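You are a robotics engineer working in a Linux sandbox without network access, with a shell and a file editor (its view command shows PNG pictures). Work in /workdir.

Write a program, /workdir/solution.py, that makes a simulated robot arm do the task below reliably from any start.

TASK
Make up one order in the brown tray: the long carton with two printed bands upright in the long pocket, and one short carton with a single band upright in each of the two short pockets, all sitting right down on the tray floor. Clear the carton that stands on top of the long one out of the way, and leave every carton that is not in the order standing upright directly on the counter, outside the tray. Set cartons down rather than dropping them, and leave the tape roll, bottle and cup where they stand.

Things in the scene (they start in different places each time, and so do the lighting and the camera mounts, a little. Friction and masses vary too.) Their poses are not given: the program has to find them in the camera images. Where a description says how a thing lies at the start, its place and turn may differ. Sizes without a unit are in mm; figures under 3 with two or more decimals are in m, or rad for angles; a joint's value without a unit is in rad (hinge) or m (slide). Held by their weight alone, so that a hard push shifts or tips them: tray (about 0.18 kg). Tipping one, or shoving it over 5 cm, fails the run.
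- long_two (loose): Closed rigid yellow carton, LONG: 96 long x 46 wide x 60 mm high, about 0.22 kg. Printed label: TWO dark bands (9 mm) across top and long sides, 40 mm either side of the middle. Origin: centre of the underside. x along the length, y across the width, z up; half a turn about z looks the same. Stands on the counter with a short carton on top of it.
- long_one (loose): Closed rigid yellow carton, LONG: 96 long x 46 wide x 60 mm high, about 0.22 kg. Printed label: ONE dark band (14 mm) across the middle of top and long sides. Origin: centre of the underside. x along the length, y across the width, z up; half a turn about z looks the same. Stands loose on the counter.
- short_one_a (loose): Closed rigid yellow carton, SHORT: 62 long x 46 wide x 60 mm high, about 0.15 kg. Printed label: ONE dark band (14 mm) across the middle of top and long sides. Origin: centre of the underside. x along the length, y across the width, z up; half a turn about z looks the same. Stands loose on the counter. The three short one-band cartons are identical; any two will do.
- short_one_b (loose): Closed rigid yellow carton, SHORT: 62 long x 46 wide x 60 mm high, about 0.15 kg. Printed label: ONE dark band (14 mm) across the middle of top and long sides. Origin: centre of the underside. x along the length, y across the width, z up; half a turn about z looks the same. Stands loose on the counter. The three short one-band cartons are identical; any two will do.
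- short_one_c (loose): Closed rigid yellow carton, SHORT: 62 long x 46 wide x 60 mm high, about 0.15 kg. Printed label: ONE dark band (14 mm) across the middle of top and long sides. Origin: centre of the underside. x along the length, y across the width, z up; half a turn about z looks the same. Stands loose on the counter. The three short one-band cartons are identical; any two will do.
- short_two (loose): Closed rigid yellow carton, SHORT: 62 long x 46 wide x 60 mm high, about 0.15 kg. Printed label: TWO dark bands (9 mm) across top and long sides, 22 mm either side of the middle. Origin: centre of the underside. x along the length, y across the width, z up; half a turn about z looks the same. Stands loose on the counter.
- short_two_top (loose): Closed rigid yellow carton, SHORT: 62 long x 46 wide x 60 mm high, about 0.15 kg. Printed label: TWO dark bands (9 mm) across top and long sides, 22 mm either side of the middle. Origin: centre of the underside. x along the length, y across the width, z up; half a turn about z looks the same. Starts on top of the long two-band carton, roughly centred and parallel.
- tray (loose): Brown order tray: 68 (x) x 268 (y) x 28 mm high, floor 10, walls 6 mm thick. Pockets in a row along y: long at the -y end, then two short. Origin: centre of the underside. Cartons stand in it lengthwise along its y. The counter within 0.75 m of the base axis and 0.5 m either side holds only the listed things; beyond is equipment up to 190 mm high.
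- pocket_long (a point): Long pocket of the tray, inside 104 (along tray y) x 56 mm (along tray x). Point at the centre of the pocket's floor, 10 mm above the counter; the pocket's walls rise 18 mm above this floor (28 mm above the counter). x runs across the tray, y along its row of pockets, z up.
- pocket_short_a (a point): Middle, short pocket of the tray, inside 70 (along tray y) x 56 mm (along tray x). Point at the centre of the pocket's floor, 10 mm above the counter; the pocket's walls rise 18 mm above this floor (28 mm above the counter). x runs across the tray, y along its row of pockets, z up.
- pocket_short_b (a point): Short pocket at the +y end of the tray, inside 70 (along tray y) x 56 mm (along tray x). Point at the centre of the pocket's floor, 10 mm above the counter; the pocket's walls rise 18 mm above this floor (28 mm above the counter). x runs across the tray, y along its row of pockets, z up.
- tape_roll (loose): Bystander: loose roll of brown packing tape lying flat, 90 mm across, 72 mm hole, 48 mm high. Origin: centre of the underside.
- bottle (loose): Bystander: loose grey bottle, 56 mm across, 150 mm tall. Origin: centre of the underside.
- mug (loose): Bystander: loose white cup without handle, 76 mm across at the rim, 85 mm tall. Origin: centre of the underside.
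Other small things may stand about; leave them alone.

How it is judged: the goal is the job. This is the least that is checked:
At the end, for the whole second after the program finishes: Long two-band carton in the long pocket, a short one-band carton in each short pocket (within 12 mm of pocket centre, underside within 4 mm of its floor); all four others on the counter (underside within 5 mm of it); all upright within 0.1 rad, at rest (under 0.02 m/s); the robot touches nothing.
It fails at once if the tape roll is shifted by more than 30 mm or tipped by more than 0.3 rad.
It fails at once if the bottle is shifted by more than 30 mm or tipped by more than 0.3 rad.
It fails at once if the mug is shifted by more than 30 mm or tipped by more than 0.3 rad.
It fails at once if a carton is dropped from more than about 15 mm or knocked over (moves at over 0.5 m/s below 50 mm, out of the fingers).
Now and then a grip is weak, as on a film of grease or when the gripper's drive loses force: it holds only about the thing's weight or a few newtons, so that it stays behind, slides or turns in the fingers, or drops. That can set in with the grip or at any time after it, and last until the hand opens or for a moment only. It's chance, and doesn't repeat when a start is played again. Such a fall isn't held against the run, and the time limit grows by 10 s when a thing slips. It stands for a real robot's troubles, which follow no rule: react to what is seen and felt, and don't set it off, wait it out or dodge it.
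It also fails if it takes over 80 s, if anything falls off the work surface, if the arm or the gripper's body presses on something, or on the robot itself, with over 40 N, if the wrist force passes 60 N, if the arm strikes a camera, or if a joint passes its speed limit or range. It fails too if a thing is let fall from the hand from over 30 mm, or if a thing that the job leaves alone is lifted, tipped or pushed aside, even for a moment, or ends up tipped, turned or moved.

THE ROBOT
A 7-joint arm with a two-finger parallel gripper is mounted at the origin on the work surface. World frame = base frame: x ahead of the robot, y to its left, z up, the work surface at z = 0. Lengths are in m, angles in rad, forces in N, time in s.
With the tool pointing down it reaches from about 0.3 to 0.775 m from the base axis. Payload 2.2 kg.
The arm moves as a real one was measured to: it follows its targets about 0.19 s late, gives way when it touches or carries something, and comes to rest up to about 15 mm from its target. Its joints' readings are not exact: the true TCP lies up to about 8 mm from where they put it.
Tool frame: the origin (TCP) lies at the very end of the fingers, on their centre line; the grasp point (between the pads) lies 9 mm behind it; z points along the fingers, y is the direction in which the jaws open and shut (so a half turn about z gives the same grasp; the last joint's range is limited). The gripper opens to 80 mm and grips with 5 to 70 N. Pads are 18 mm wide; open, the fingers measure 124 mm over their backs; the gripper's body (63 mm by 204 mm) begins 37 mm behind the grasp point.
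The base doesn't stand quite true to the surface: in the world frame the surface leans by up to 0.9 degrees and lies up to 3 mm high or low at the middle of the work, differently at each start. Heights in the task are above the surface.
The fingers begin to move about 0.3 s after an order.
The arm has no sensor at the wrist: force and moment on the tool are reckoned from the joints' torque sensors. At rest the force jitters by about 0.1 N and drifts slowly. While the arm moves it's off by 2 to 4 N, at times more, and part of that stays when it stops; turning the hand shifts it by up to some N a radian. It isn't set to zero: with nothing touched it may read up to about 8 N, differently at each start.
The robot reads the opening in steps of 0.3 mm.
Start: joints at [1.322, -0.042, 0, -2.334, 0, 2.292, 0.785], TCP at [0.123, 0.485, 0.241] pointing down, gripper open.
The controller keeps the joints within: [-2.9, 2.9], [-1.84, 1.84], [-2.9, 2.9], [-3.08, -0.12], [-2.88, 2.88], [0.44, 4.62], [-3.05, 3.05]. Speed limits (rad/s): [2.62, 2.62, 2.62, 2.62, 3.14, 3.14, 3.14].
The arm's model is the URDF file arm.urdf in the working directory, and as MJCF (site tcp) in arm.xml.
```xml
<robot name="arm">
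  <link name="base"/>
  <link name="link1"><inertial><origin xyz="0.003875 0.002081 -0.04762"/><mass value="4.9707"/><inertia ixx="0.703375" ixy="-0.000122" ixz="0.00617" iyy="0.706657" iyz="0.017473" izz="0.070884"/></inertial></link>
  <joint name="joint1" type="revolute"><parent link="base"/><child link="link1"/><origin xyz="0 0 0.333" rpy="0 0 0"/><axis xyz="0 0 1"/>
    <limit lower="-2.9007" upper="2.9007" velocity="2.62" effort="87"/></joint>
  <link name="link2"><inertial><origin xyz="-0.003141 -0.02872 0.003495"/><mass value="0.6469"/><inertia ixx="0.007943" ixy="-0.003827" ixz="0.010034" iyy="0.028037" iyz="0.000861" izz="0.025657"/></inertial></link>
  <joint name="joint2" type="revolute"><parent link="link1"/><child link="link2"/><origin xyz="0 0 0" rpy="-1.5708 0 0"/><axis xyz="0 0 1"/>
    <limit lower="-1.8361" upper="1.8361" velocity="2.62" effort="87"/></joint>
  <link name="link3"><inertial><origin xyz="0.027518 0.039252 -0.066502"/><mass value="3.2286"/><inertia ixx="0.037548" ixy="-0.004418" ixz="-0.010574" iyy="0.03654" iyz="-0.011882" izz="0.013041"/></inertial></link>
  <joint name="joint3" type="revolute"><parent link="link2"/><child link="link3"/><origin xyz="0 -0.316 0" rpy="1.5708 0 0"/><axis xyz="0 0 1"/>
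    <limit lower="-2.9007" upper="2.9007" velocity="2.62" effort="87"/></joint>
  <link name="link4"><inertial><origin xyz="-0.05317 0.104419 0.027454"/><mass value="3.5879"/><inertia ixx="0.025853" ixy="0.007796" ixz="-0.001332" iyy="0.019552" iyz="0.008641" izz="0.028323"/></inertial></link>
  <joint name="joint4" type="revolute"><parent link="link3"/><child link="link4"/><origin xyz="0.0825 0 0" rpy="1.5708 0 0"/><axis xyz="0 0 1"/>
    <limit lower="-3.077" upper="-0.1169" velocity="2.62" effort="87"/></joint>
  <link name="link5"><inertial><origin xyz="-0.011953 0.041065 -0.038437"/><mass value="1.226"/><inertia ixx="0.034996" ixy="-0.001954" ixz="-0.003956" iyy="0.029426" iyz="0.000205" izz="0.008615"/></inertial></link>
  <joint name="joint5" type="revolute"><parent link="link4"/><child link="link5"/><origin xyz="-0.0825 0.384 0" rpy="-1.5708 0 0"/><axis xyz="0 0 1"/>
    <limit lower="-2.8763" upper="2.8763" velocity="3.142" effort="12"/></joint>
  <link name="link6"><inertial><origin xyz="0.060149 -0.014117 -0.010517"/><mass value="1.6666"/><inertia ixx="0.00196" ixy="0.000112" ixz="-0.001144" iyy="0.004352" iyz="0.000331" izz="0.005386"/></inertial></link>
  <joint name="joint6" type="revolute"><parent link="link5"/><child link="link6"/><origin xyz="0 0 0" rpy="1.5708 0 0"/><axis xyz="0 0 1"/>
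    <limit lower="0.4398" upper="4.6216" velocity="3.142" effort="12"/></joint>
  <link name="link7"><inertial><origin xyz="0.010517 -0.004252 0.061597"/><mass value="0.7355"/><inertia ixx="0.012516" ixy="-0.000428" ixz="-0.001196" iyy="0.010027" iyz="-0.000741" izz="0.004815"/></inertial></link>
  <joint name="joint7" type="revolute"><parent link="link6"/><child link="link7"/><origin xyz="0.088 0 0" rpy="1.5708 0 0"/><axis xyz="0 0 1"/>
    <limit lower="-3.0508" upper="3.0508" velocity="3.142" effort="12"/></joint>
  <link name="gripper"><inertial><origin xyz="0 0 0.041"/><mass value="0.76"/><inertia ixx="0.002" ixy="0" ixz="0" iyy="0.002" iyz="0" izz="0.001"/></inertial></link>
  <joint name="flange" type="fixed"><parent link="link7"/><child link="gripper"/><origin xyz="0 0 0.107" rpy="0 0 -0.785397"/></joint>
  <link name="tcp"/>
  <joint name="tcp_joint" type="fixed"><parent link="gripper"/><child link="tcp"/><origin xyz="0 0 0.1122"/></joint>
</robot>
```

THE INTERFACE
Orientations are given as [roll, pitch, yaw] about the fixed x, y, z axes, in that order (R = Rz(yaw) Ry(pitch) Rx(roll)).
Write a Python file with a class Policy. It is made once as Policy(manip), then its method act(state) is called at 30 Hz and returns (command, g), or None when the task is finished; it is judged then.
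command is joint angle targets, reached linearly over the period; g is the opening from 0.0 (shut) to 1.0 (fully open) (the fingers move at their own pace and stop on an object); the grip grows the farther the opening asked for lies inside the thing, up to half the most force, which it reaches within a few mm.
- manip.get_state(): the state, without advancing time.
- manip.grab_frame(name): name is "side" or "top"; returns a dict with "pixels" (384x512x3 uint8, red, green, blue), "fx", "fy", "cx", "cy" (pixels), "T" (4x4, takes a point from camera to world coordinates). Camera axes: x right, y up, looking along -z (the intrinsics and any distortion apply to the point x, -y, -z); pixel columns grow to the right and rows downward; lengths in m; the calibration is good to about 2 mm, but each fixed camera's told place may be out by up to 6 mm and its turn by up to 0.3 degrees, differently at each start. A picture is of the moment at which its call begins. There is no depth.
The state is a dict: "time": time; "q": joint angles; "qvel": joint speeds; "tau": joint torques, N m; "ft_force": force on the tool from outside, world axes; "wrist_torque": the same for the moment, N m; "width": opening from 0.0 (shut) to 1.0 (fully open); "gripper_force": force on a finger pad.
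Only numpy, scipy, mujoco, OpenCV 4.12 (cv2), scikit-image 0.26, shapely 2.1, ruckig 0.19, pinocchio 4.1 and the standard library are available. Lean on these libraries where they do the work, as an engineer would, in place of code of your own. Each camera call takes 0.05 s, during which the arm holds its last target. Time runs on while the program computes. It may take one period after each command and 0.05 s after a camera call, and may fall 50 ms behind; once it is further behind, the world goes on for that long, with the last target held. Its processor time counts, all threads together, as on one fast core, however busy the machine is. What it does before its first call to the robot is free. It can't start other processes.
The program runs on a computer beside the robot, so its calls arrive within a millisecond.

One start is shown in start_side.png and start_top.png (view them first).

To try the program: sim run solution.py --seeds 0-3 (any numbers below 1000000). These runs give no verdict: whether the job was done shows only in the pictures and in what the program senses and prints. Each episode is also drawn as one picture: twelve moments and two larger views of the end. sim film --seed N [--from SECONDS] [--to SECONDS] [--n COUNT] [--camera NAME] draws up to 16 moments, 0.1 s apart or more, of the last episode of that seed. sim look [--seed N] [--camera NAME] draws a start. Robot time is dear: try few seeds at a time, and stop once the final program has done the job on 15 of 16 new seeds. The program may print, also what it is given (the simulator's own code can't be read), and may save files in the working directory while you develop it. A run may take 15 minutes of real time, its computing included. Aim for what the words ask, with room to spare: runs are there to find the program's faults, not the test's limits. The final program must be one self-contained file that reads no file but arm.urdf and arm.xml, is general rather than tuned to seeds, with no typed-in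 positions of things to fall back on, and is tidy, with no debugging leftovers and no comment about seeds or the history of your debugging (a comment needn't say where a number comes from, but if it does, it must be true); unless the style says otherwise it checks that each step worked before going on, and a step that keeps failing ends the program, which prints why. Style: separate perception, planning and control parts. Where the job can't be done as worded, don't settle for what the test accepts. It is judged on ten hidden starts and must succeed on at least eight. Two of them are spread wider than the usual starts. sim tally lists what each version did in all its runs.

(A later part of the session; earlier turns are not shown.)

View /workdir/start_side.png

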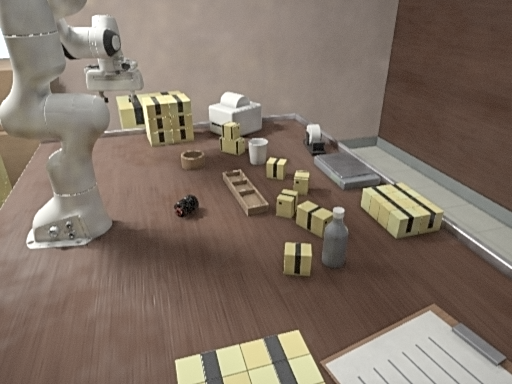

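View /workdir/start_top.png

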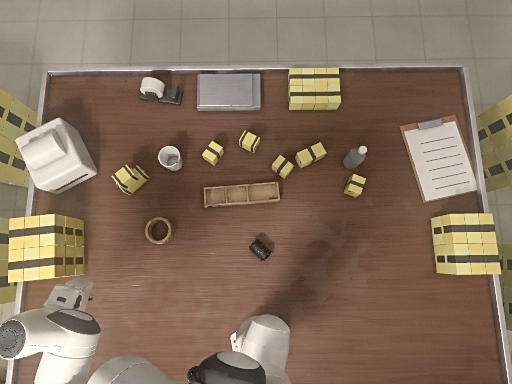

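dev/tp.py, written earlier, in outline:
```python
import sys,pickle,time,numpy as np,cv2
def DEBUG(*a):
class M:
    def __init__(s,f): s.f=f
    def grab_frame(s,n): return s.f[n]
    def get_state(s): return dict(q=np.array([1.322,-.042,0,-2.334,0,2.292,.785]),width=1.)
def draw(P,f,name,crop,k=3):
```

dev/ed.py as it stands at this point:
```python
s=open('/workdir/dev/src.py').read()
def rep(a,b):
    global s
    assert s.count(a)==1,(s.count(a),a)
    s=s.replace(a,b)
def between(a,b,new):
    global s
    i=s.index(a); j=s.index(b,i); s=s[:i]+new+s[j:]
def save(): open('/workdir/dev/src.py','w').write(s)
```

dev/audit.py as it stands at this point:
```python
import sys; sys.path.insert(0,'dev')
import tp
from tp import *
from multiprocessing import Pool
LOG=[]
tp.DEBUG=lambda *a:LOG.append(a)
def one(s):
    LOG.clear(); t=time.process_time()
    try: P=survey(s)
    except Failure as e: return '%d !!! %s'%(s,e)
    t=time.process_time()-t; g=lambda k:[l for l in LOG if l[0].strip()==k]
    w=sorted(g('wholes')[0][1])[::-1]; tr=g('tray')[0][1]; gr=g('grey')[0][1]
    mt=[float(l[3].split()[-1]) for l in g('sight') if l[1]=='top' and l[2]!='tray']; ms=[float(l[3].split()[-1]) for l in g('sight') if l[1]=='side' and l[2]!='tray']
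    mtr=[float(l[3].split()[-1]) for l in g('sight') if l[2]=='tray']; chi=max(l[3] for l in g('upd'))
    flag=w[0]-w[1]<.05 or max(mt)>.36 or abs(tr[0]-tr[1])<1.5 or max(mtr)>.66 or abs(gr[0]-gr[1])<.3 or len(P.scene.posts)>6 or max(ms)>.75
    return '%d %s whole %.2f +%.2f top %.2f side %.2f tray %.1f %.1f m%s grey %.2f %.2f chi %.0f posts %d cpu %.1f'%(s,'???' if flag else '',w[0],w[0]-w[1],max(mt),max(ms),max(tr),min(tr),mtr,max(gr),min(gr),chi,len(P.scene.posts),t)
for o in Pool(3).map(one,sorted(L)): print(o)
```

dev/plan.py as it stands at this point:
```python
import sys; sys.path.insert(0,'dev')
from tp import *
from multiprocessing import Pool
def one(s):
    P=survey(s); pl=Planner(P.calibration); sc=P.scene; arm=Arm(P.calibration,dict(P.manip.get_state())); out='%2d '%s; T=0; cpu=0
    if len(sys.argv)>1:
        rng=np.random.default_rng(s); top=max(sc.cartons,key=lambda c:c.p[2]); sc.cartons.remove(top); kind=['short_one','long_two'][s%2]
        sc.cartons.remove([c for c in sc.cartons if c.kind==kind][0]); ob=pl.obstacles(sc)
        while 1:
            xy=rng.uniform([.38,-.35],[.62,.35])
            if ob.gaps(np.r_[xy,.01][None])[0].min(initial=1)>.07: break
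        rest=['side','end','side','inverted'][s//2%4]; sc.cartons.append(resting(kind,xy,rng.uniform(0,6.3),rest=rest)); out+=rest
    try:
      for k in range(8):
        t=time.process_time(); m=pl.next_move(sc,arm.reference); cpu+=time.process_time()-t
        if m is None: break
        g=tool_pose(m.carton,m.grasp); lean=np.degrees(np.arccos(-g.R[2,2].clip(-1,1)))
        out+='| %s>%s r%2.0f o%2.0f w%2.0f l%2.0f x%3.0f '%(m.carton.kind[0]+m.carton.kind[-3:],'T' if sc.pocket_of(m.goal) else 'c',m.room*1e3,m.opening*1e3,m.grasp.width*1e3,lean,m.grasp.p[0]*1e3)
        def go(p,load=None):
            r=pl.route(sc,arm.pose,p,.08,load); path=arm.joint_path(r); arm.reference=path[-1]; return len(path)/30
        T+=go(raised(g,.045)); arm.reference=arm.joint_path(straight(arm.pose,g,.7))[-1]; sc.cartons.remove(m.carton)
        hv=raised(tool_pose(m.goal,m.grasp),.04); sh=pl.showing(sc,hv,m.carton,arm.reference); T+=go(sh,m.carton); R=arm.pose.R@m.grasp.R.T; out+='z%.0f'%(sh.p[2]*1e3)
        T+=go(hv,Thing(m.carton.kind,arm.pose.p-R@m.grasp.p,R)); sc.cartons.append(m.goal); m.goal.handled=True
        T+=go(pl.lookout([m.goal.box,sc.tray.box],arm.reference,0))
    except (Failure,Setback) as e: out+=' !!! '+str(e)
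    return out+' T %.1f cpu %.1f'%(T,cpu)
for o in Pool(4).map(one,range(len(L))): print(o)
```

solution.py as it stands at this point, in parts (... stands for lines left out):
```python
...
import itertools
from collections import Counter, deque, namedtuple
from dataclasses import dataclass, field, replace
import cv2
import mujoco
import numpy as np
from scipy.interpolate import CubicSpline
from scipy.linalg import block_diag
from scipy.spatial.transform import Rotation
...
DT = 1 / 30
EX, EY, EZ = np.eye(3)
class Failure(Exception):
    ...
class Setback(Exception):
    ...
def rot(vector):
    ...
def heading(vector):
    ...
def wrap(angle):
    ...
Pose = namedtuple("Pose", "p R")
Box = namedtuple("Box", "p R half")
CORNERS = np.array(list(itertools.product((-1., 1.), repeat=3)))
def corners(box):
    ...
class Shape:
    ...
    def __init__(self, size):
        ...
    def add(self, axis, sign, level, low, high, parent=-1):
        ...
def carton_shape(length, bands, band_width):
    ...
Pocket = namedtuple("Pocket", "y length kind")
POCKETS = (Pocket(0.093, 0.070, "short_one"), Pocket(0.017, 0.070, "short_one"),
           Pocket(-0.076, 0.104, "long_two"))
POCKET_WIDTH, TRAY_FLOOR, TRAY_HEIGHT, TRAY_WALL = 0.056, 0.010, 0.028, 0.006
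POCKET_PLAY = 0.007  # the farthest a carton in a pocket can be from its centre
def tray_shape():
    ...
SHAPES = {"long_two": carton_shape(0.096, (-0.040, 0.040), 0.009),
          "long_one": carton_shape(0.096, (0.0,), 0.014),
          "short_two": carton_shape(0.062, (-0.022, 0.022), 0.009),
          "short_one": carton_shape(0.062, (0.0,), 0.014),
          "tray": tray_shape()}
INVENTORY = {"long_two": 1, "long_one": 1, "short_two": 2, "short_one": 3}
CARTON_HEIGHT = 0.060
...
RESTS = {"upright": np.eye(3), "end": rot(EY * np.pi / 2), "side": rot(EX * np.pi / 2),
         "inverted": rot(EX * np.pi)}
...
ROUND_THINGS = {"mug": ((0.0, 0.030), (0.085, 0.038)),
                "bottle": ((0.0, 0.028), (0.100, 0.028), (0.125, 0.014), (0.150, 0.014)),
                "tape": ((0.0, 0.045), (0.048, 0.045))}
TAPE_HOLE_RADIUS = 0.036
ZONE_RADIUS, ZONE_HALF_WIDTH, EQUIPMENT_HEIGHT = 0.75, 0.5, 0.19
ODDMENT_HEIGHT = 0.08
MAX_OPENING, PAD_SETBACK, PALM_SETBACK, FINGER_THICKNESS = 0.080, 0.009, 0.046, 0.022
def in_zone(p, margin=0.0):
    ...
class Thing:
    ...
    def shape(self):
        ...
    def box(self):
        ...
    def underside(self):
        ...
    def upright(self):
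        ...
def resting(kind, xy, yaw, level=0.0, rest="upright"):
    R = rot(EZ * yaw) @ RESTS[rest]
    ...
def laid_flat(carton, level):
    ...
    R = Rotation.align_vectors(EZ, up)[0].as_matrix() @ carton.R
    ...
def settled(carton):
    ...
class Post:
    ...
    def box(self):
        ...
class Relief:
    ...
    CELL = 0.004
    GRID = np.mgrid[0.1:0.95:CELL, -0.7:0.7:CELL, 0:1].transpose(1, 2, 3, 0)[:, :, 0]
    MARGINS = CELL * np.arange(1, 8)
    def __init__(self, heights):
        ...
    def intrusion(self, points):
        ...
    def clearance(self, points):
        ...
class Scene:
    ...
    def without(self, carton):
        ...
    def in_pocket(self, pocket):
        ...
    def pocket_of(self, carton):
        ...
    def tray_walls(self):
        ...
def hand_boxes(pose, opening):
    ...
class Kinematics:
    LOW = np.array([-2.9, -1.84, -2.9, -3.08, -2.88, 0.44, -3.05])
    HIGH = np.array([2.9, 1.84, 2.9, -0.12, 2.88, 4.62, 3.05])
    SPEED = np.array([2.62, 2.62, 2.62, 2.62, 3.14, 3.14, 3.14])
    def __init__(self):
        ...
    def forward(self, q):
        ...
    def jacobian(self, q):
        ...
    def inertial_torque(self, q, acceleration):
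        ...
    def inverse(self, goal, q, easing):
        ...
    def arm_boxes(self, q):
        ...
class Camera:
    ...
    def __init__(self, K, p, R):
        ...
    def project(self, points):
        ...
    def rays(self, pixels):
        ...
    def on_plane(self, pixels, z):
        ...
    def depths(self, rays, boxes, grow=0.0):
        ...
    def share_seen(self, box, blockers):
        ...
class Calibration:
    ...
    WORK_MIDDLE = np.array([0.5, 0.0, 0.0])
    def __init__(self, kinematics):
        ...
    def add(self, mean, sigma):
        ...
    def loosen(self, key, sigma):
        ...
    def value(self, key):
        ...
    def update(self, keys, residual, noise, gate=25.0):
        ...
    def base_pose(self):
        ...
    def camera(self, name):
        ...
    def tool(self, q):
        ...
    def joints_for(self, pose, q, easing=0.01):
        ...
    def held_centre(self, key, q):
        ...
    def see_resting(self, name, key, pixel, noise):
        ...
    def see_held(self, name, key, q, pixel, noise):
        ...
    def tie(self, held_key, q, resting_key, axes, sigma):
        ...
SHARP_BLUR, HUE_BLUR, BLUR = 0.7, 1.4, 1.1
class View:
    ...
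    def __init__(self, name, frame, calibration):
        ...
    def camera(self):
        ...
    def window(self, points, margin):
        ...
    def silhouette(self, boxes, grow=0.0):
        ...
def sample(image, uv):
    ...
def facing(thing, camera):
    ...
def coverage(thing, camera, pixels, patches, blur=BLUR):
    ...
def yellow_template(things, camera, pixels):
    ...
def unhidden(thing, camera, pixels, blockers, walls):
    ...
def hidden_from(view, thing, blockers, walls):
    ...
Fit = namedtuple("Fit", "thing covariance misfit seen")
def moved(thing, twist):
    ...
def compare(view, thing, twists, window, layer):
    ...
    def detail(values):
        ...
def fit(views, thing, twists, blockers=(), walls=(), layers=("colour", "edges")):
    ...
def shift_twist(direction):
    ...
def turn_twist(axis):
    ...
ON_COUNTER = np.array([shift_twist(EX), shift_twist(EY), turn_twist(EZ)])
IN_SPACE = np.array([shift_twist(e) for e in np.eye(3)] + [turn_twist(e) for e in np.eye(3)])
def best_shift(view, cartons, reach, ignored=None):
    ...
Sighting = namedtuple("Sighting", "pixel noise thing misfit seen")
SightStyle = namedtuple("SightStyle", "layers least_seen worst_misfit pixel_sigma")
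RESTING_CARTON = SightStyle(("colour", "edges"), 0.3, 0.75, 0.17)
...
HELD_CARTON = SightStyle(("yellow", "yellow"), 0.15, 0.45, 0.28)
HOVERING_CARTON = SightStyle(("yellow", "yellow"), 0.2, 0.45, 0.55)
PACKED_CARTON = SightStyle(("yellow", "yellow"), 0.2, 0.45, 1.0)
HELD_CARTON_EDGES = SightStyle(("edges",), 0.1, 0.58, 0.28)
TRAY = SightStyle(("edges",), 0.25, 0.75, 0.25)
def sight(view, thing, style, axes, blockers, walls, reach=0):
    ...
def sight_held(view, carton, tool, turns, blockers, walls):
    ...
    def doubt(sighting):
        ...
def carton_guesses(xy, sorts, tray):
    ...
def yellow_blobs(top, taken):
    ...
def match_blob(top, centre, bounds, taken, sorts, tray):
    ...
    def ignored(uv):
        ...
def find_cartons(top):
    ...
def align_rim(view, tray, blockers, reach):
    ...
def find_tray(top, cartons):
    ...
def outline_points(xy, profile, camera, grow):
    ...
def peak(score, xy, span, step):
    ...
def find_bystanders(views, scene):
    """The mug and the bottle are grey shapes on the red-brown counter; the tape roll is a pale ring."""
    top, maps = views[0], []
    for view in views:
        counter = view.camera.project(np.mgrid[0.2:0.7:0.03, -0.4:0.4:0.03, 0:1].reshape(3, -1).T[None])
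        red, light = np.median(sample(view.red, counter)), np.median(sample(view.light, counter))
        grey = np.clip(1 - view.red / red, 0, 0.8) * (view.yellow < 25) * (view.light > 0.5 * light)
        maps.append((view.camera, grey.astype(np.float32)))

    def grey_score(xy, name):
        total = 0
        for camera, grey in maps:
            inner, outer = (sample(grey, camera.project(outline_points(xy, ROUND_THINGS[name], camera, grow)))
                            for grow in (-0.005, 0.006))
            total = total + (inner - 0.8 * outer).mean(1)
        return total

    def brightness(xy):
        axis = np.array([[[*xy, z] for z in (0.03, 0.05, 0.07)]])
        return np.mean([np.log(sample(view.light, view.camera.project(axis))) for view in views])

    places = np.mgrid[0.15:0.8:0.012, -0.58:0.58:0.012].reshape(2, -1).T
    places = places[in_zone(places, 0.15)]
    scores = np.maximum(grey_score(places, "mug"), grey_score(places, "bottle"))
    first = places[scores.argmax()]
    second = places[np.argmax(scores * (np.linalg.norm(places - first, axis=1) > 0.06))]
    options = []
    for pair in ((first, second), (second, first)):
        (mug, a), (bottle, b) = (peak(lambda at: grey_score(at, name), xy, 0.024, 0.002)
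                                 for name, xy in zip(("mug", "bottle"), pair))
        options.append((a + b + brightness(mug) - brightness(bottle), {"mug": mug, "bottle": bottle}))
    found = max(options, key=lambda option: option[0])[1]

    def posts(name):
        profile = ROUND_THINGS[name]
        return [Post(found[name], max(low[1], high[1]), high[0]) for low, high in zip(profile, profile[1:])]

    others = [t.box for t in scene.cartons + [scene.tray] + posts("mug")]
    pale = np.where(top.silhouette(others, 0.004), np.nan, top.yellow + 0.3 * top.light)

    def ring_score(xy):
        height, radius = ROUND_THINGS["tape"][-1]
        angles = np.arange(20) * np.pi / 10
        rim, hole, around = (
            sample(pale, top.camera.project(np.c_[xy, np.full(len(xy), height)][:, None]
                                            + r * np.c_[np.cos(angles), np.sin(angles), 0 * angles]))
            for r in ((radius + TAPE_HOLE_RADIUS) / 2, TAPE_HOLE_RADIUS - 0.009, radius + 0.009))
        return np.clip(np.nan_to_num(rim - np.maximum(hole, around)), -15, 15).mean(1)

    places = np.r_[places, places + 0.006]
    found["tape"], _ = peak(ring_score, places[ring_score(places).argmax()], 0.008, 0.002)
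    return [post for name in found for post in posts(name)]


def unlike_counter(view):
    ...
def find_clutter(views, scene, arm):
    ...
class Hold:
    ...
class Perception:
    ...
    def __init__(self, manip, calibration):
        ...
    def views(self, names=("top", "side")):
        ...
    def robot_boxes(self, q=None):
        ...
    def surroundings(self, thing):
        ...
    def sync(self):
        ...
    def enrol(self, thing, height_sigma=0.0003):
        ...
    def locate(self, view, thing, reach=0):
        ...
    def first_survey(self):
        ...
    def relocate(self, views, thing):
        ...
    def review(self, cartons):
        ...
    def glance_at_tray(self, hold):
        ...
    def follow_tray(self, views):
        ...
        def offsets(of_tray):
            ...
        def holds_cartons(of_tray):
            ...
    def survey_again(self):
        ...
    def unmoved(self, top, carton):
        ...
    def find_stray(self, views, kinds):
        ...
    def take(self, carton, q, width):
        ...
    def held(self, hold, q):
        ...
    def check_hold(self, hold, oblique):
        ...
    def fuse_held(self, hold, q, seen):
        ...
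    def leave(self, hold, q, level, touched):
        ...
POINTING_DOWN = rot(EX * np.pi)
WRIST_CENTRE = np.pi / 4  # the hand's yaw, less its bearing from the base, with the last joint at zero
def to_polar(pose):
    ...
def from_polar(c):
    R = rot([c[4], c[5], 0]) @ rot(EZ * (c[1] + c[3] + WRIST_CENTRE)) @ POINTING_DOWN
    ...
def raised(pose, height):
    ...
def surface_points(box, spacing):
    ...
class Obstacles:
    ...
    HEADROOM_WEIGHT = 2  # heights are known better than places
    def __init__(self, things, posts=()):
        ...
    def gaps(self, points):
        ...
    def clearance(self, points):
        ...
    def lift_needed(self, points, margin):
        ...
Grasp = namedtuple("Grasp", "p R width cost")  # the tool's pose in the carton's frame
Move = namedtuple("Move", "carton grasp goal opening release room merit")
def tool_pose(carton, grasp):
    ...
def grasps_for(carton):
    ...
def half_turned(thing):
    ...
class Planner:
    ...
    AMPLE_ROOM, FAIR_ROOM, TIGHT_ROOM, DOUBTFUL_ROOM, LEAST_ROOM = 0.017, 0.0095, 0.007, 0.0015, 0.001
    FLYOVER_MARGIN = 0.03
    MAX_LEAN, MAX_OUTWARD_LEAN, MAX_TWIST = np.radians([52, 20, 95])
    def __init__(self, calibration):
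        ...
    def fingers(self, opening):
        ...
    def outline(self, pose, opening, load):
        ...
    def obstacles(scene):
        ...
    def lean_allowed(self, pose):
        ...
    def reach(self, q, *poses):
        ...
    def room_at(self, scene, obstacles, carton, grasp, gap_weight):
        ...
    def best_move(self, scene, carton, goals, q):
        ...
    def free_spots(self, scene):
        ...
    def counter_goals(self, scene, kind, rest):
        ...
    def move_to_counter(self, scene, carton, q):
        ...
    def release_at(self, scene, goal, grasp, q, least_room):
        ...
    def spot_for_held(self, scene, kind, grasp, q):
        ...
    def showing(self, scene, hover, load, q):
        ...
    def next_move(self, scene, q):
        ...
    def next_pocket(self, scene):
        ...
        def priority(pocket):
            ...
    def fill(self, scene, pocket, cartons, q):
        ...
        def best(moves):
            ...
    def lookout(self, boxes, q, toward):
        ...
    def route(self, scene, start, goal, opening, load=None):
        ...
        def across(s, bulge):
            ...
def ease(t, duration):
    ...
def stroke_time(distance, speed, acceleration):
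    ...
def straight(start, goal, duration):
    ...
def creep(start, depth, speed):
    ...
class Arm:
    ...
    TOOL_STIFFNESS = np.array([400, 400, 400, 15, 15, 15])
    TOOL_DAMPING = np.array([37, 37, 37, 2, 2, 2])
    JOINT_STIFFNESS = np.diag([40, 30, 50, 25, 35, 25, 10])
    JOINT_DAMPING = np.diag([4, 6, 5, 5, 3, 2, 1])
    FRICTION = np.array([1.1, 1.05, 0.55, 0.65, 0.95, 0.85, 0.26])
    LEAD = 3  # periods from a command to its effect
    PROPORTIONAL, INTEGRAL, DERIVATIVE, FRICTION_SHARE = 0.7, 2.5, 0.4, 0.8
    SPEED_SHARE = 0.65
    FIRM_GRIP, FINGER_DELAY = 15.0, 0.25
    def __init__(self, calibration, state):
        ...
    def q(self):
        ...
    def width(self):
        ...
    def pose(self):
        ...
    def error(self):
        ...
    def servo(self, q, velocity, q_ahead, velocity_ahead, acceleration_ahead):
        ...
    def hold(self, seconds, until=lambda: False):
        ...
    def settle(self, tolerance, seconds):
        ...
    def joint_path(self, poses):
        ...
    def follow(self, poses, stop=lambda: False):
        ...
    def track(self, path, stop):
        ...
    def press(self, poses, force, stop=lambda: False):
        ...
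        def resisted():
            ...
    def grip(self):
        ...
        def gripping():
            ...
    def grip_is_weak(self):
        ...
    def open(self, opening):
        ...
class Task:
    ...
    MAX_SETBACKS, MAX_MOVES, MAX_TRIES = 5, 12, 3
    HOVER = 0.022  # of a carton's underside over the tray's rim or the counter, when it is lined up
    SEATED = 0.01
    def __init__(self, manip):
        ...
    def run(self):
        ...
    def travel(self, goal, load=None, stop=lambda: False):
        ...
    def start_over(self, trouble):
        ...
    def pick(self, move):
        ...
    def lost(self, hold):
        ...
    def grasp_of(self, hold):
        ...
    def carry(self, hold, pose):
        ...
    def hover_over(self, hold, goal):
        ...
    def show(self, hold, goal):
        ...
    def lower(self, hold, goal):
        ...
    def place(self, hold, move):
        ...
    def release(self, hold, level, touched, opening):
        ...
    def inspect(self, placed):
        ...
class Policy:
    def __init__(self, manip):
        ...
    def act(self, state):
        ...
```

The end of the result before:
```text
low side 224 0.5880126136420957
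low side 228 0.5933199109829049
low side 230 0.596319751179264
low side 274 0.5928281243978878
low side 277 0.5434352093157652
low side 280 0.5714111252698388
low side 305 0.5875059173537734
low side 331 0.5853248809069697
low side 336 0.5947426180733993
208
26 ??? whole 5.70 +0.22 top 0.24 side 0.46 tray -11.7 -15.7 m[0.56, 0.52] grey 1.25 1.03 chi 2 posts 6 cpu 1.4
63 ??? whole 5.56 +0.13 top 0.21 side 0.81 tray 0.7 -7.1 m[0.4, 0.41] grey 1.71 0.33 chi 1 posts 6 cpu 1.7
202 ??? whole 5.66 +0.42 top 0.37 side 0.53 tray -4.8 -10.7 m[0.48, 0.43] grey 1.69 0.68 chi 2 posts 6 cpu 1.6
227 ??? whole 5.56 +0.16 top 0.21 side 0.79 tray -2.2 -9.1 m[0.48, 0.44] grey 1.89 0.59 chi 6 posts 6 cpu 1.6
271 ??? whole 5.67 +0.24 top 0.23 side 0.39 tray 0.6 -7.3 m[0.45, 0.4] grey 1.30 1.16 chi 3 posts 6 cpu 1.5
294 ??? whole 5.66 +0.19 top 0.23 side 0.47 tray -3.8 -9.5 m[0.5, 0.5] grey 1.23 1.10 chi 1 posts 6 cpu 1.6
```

```bash
cd /workdir && export OMP_NUM_THREADS=1; sed -i 's/range(len(L))/sorted(L)/' dev/plan.py; python dev/plan.py > /tmp/p4.txt; grep -E '!!!|r [0-9]' /tmp/p4.txt; echo; awk -F'|' 'NF>5' /tmp/p4.txt | wc -l; python dev/tp.py 26,271,294,202,227 >/dev/null
```

View /tmp/a.png

```text
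60 | stwo>c r17 o80 w46 l 0 x  0 z73| sone>T r17 o80 w46 l 0 x  0 z91| sone>T r 9 o66 w46 l 0 x-20 z158| ltwo>T r 5 o80 w46 l 0 x  0 z159 T 29.4 cpu 1.7
209 | stwo>c r16 o80 w46 l 0 x  0 z73| sone>T r17 o80 w46 l 0 x  0 z91| sone>T r17 o80 w46 l 0 x  0 z133| ltwo>T r 8 o60 w46 l 0 x 20 z171 T 26.4 cpu 0.5
224 | stwo>c r11 o80 w62 l 0 x  0 z73| sone>T r17 o80 w46 l 0 x  0 z91| sone>T r17 o80 w46 l 0 x  0 z158| ltwo>T r 2 o80 w46 l 0 x  0 z158 T 27.4 cpu 2.1
238 | stwo>c r16 o80 w46 l 0 x  0 z73| sone>T r17 o80 w46 l 0 x  0 z91| sone>T r17 o80 w46 l 0 x  0 z183| ltwo>T r 8 o60 w46 l 0 x 20 z146 T 25.4 cpu 0.6
255 | stwo>c r17 o80 w46 l 0 x  0 z73| sone>T r16 o80 w46 l 0 x  0 z116| sone>T r17 o80 w46 l 0 x  0 z183| ltwo>T r 9 o66 w46 l 0 x  0 z183 T 28.2 cpu 0.4
279 | stwo>c r17 o80 w46 l 0 x  0 z75| sone>T r17 o80 w46 l 0 x  0 z141| sone>T r 8 o80 w46 l 0 x  0 z183| ltwo>T r17 o80 w46 l 0 x  0 z133 T 29.7 cpu 0.8
280 | stwo>c r16 o80 w46 l 0 x  0 z73| sone>T r17 o80 w46 l 0 x  0 z91| sone>T r17 o80 w46 l 0 x  0 z158| ltwo>T r 7 o60 w46 l 0 x  0 z196 T 29.8 cpu 1.6
291 | stwo>c r11 o80 w62 l 0 x  0 z140| sone>T r17 o80 w46 l 0 x  0 z91| sone>T r17 o80 w46 l 0 x  0 z158| ltwo>T r 3 o80 w46 l30 x-30 z191 T 23.8 cpu 1.7
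292 | stwo>c r11 o80 w62 l 0 x  0 z82| sone>T r16 o80 w46 l15 x  2 z91| sone>T r17 o80 w46 l 0 x  0 z158| ltwo>T r 6 o80 w46 l15 x 32 z133 T 25.9 cpu 1.6
309 | stwo>c r17 o80 w46 l 0 x  0 z73| sone>T r17 o80 w46 l 0 x  0 z91| sone>T r 7 o60 w46 l 0 x  0 z133| ltwo>T r17 o80 w46 l 0 x  0 z133 T 26.2 cpu 0.9
311 | stwo>c r11 o80 w62 l 0 x  0 z73| sone>T r17 o80 w46 l 0 x  0 z141| sone>T r17 o80 w46 l 0 x  0 z165| ltwo>T r 8 o80 w46 l 0 x-34 z183 T 30.4 cpu 1.5
312 | stwo>c r17 o80 w46 l 0 x  0 z73| sone>T r17 o80 w46 l 0 x  0 z91| sone>T r12 o80 w46 l 0 x  0 z158| ltwo>T r 6 o80 w46 l 0 x  0 z183 T 25.5 cpu 0.8

1
```

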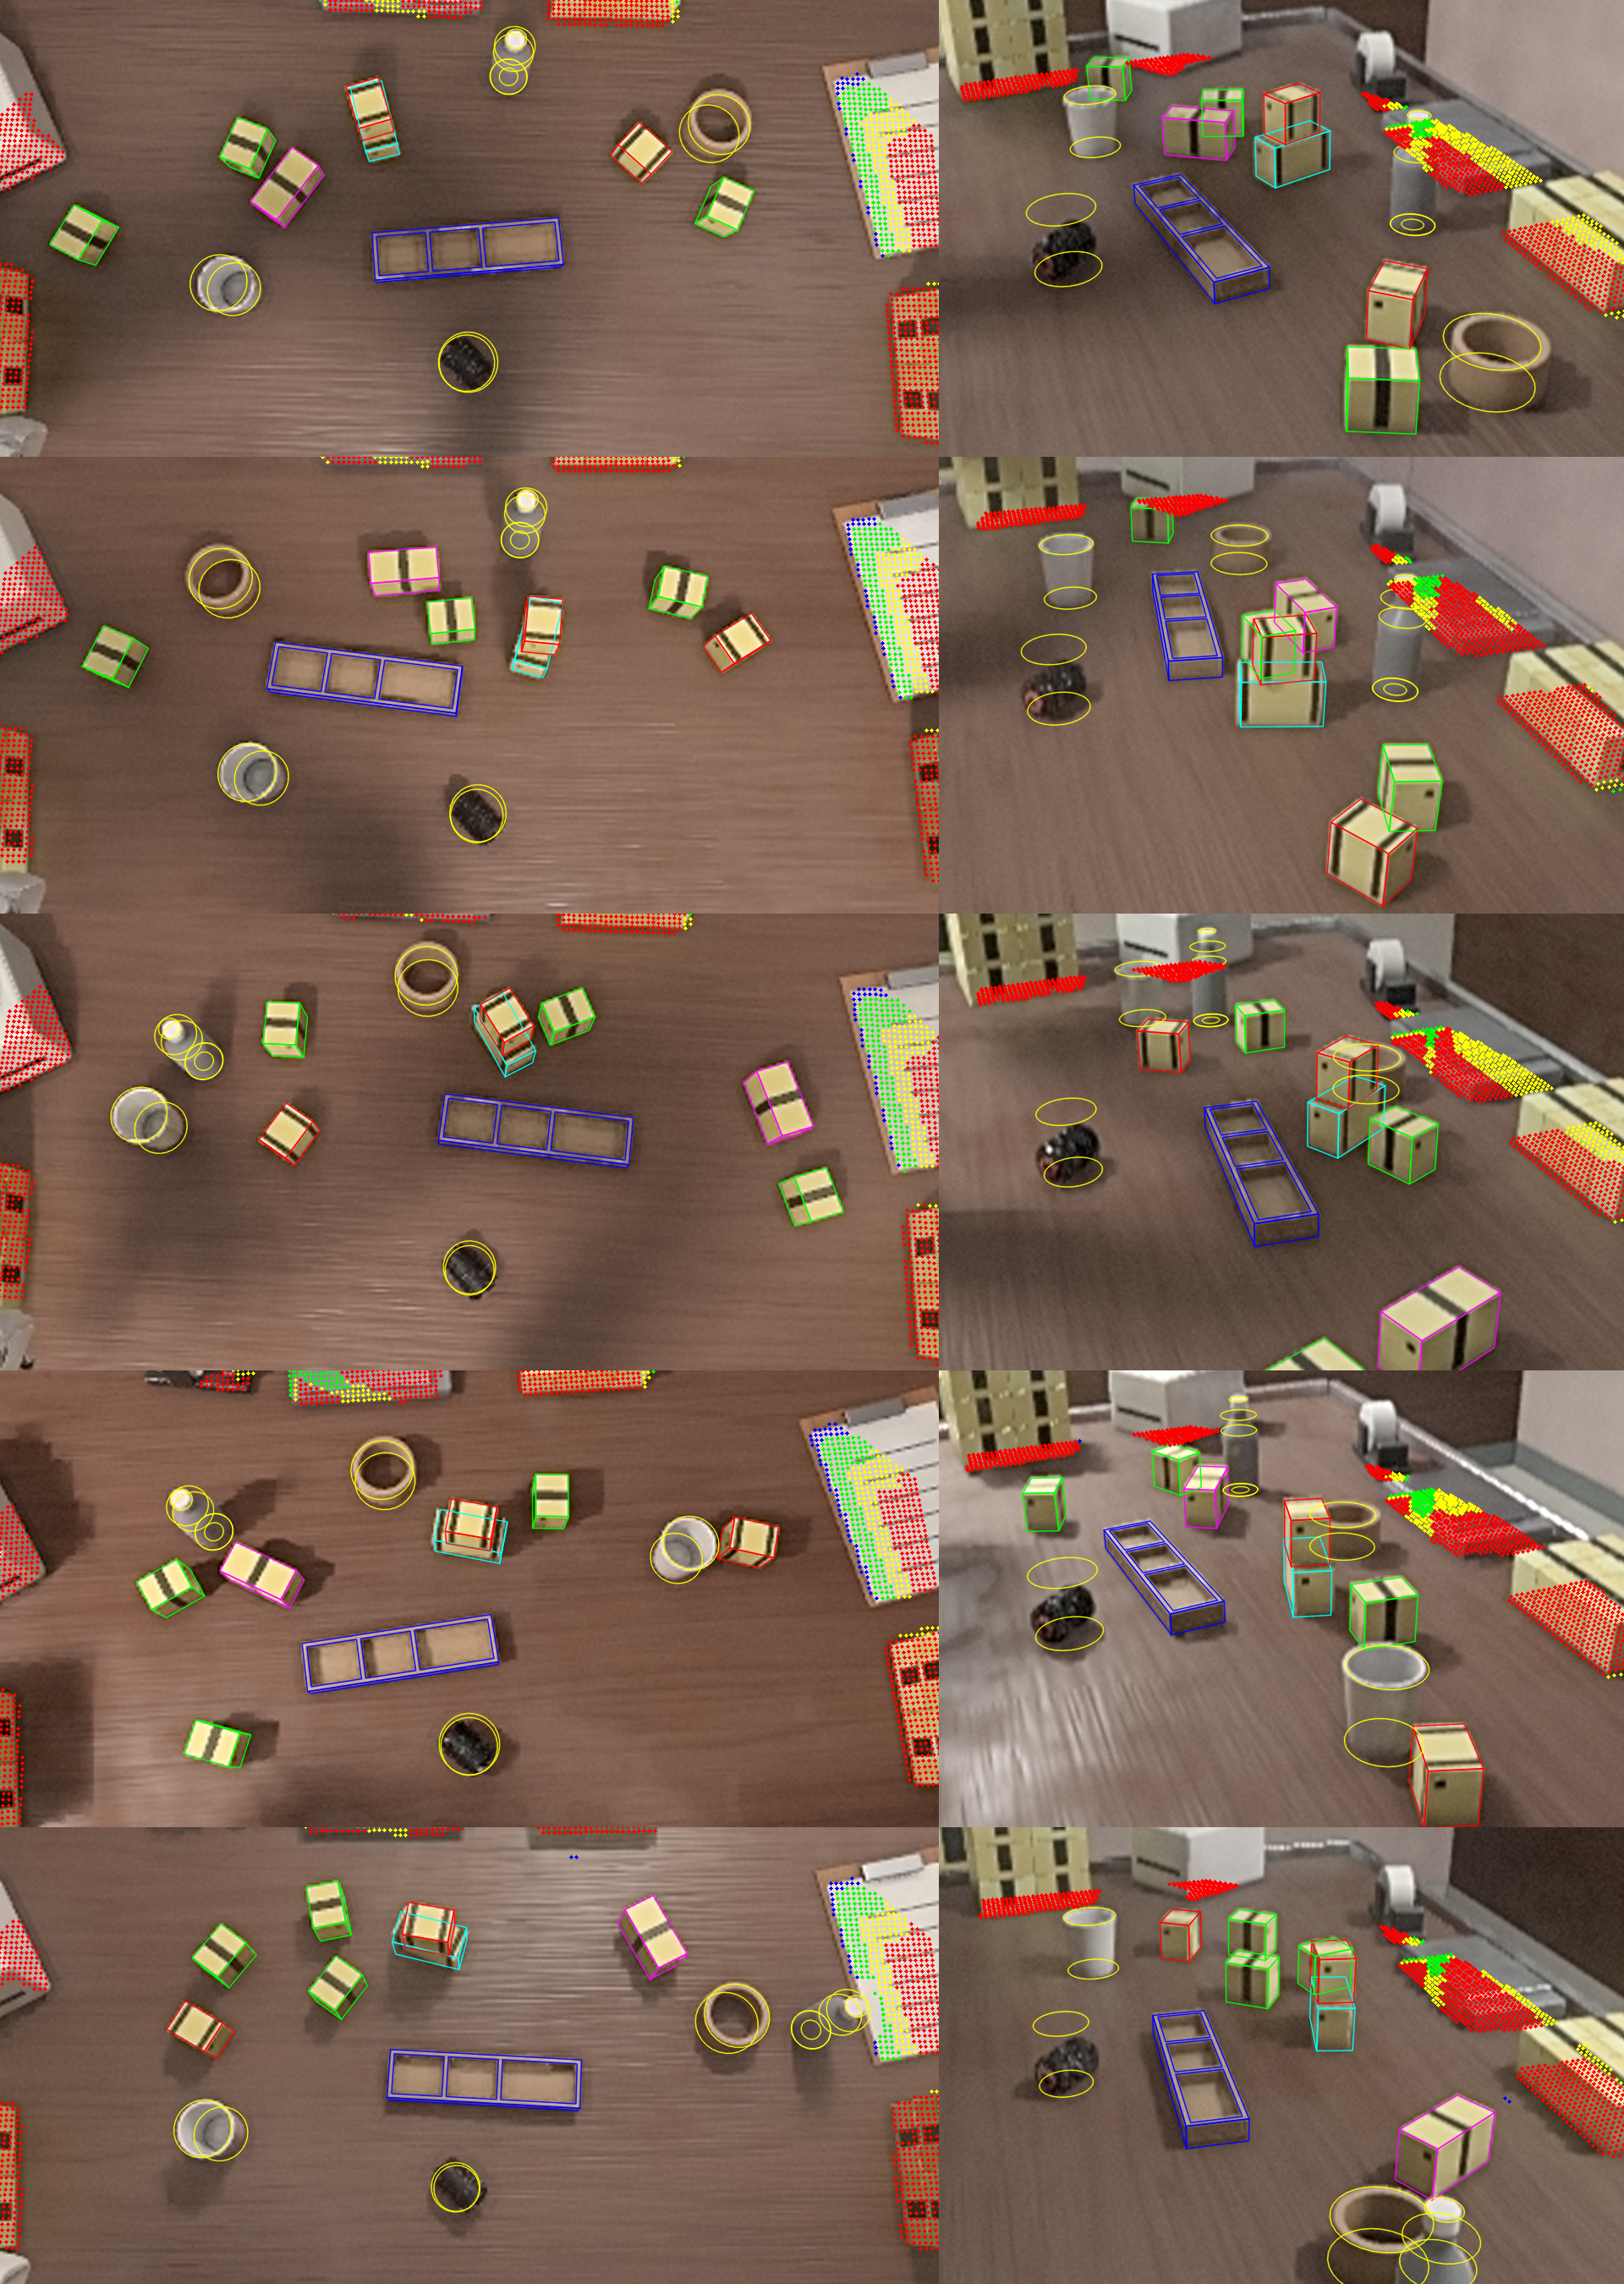

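```bash
cd /workdir && export OMP_NUM_THREADS=1; cat > /tmp/c.py <<'E'
import sys; sys.path.insert(0,'dev')
from tp import *
from multiprocessing import Pool
def one(s):
    P=survey(s); cam=P.calibration.camera('top'); p=P.scene.posts
    return [cv2.resize(cv2.getRectSubPix(L[s]['top']['pixels'],(44,44),tuple(map(float,cam.project(np.r_[p[i].xy,z]))))[...,::-1],(56,56)) for i,z in ((0,.085),(3,.1),(4,.048))]
r=Pool(4).map(one,range(200,340))
cv2.imwrite('/tmp/a.png',np.vstack([np.hstack([x[k] for x in r[i:i+28]]) for k in range(3) for i in range(0,140,28)]))
E
python /tmp/c.py
```

View /tmp/a.png

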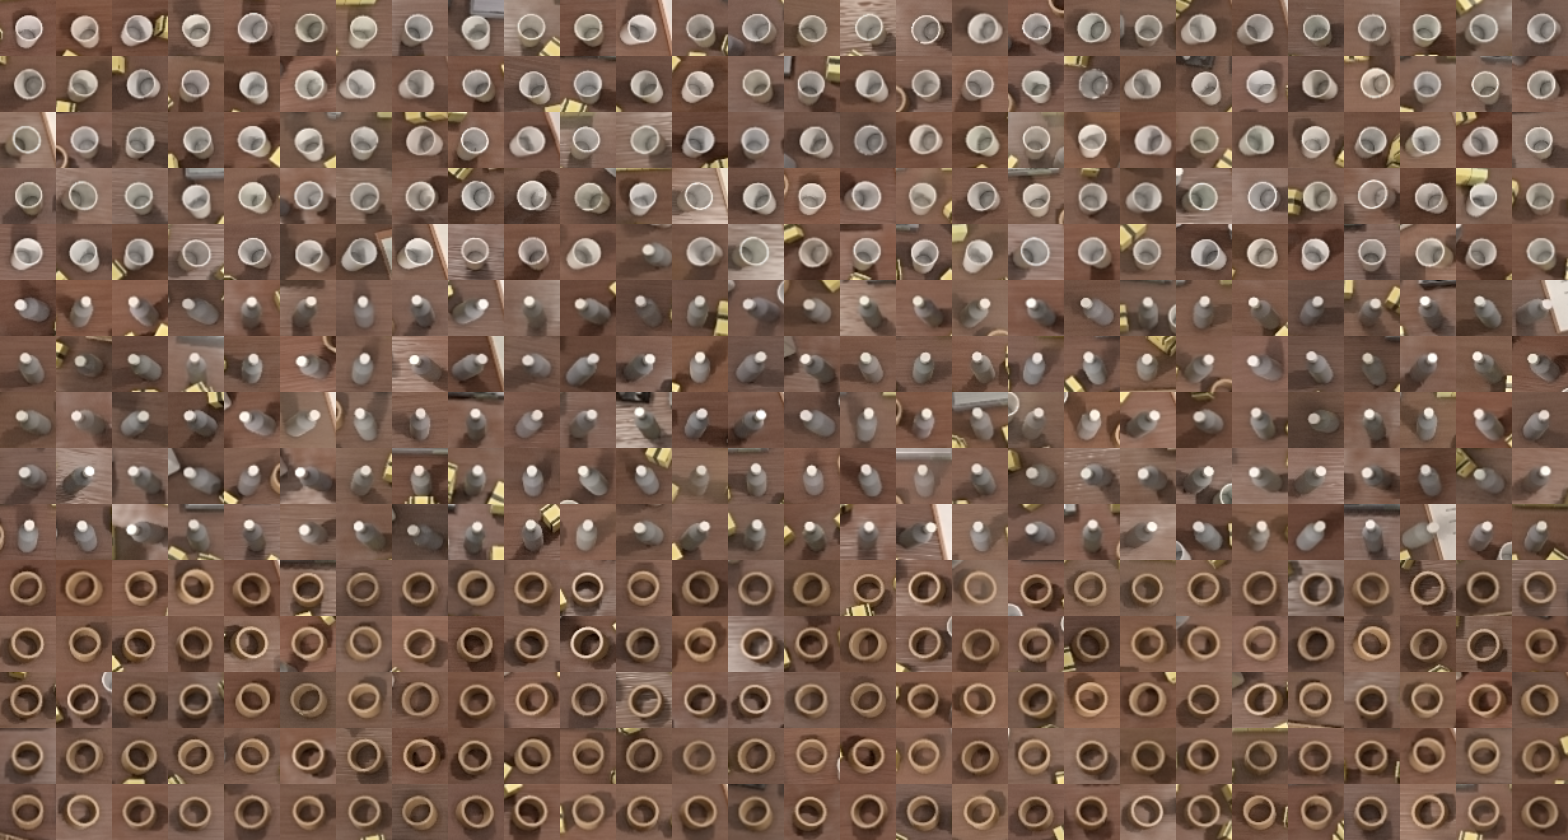

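```bash
cd /workdir && export OMP_NUM_THREADS=1; python dev/tp.py 323 -v | grep -E "grey|cpu"; python - <<'E'
import sys; sys.path.insert(0,'dev')
from tp import *
P=survey(323); print([(p.xy,p.radius) for p in P.scene.posts]); cv2.imwrite('/tmp/a.png',np.hstack([draw(P,L[323],n,(0,384,0,512),2) for n in ('top','side')]))
E
```

View /tmp/a.png

```text
  grey [np.float32(0.86), np.float32(1.28)]
323 cpu 1.91 6 [-4.403 -0.107  0.102] [ 0.038 -0.289 -0.04  -0.218  0.02   0.265 -0.73   8.915  7.101 -7.596 -2.694 -5.156]
[(array([0.412, 0.356]), 0.038), (array([0.406, 0.328]), 0.028), (array([0.406, 0.328]), 0.028), (array([0.406, 0.328]), 0.014), (array([ 0.672, -0.038]), 0.045), (array([0.29 , 0.002]), 0.04010201644897461)]
```

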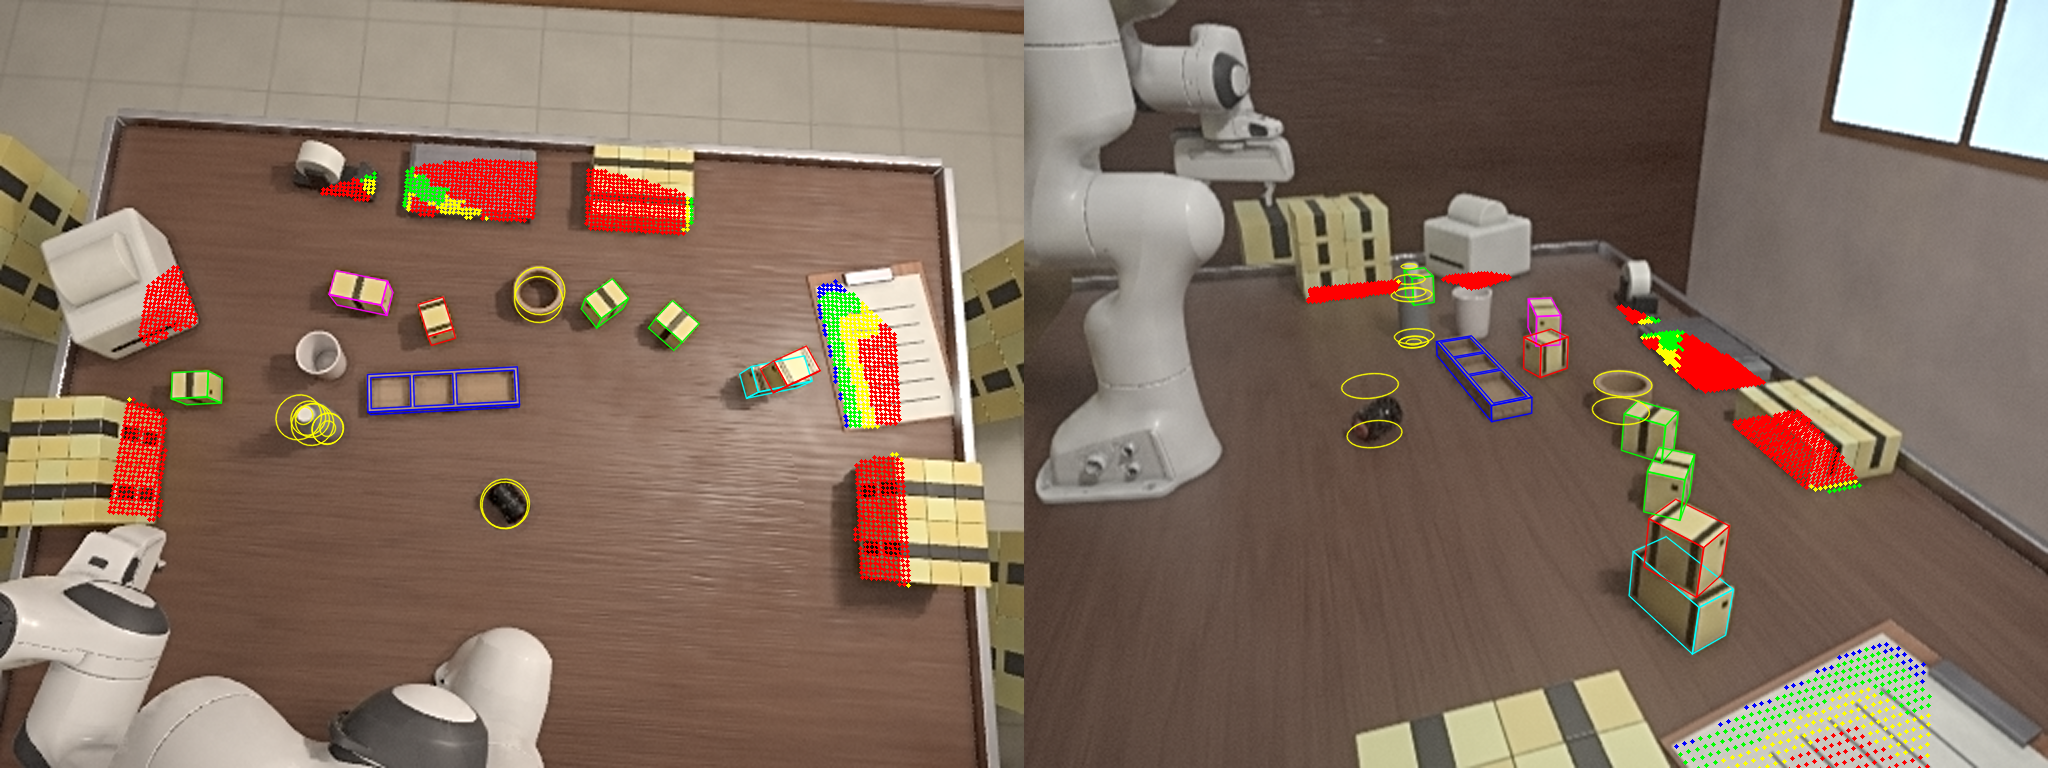

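```bash
cd /workdir && export OMP_NUM_THREADS=1; cat > /tmp/b.py <<'E'
import sys; sys.path.insert(0,'dev')
from tp import *
from multiprocessing import Pool
def one(s): p=survey(s).scene.posts; return np.r_[p[0].xy,p[1].xy,p[4].xy]
r=np.array(Pool(4).map(one,sorted(L)))
if sys.argv[-1]=='a': np.save('/tmp/b.npy',r)
else:
    d=(r-np.load('/tmp/b.npy'))*1e3; print(np.median(abs(d),0),np.percentile(abs(d),95,axis=0))
    for s,x in zip(sorted(L),d):
        if abs(x).max()>5: print(s,x)
E
python /tmp/b.py a; python - <<'E'
import sys; sys.path.insert(0,'dev')
from ed import *
rep('''        grey = np.clip(1 - view.red / red, 0, 0.8) * (view.yellow''','''        redness = view.red / red * np.sqrt(light / np.maximum(view.light, light))
        grey = np.clip(1 - redness, 0, 0.8) * (view.yellow''')
rep("np.linalg.norm(places - first, axis=1) > 0.06","np.linalg.norm(places - first, axis=1) > 0.075")
save()
E
python /tmp/b.py b; python dev/audit.py > /tmp/au.txt; grep -E '\?\?\?|!!!' /tmp/au.txt
```

```text
[0. 0. 0. 0. 0. 0.] [2. 2. 2. 2. 0. 0.]
63 [ 0. -2.  2.  8.  0.  0.]
218 [ 2. -2.  0.  0. -6. -2.]
257 [ 0. -2.  2.  2.  2.  6.]
279 [ 0.  0. -4. -8.  0.  0.]
323 [114. -18.   2.   0.   0.   0.]
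334 [-4. -6.  0.  0.  0.  0.]
63 ??? whole 5.56 +0.13 top 0.21 side 0.81 tray 0.7 -7.1 m[0.4, 0.41] grey 1.73 0.38 chi 1 posts 6 cpu 1.5
202 ??? whole 5.66 +0.42 top 0.37 side 0.55 tray -4.8 -10.7 m[0.48, 0.43] grey 1.85 0.77 chi 3 posts 6 cpu 1.6
227 ??? whole 5.56 +0.16 top 0.21 side 0.79 tray -2.2 -9.1 m[0.48, 0.44] grey 2.05 0.66 chi 6 posts 6 cpu 1.7
271 ??? whole 5.67 +0.24 top 0.23 side 0.39 tray 0.6 -7.3 m[0.45, 0.4] grey 1.42 1.20 chi 3 posts 6 cpu 1.8
```

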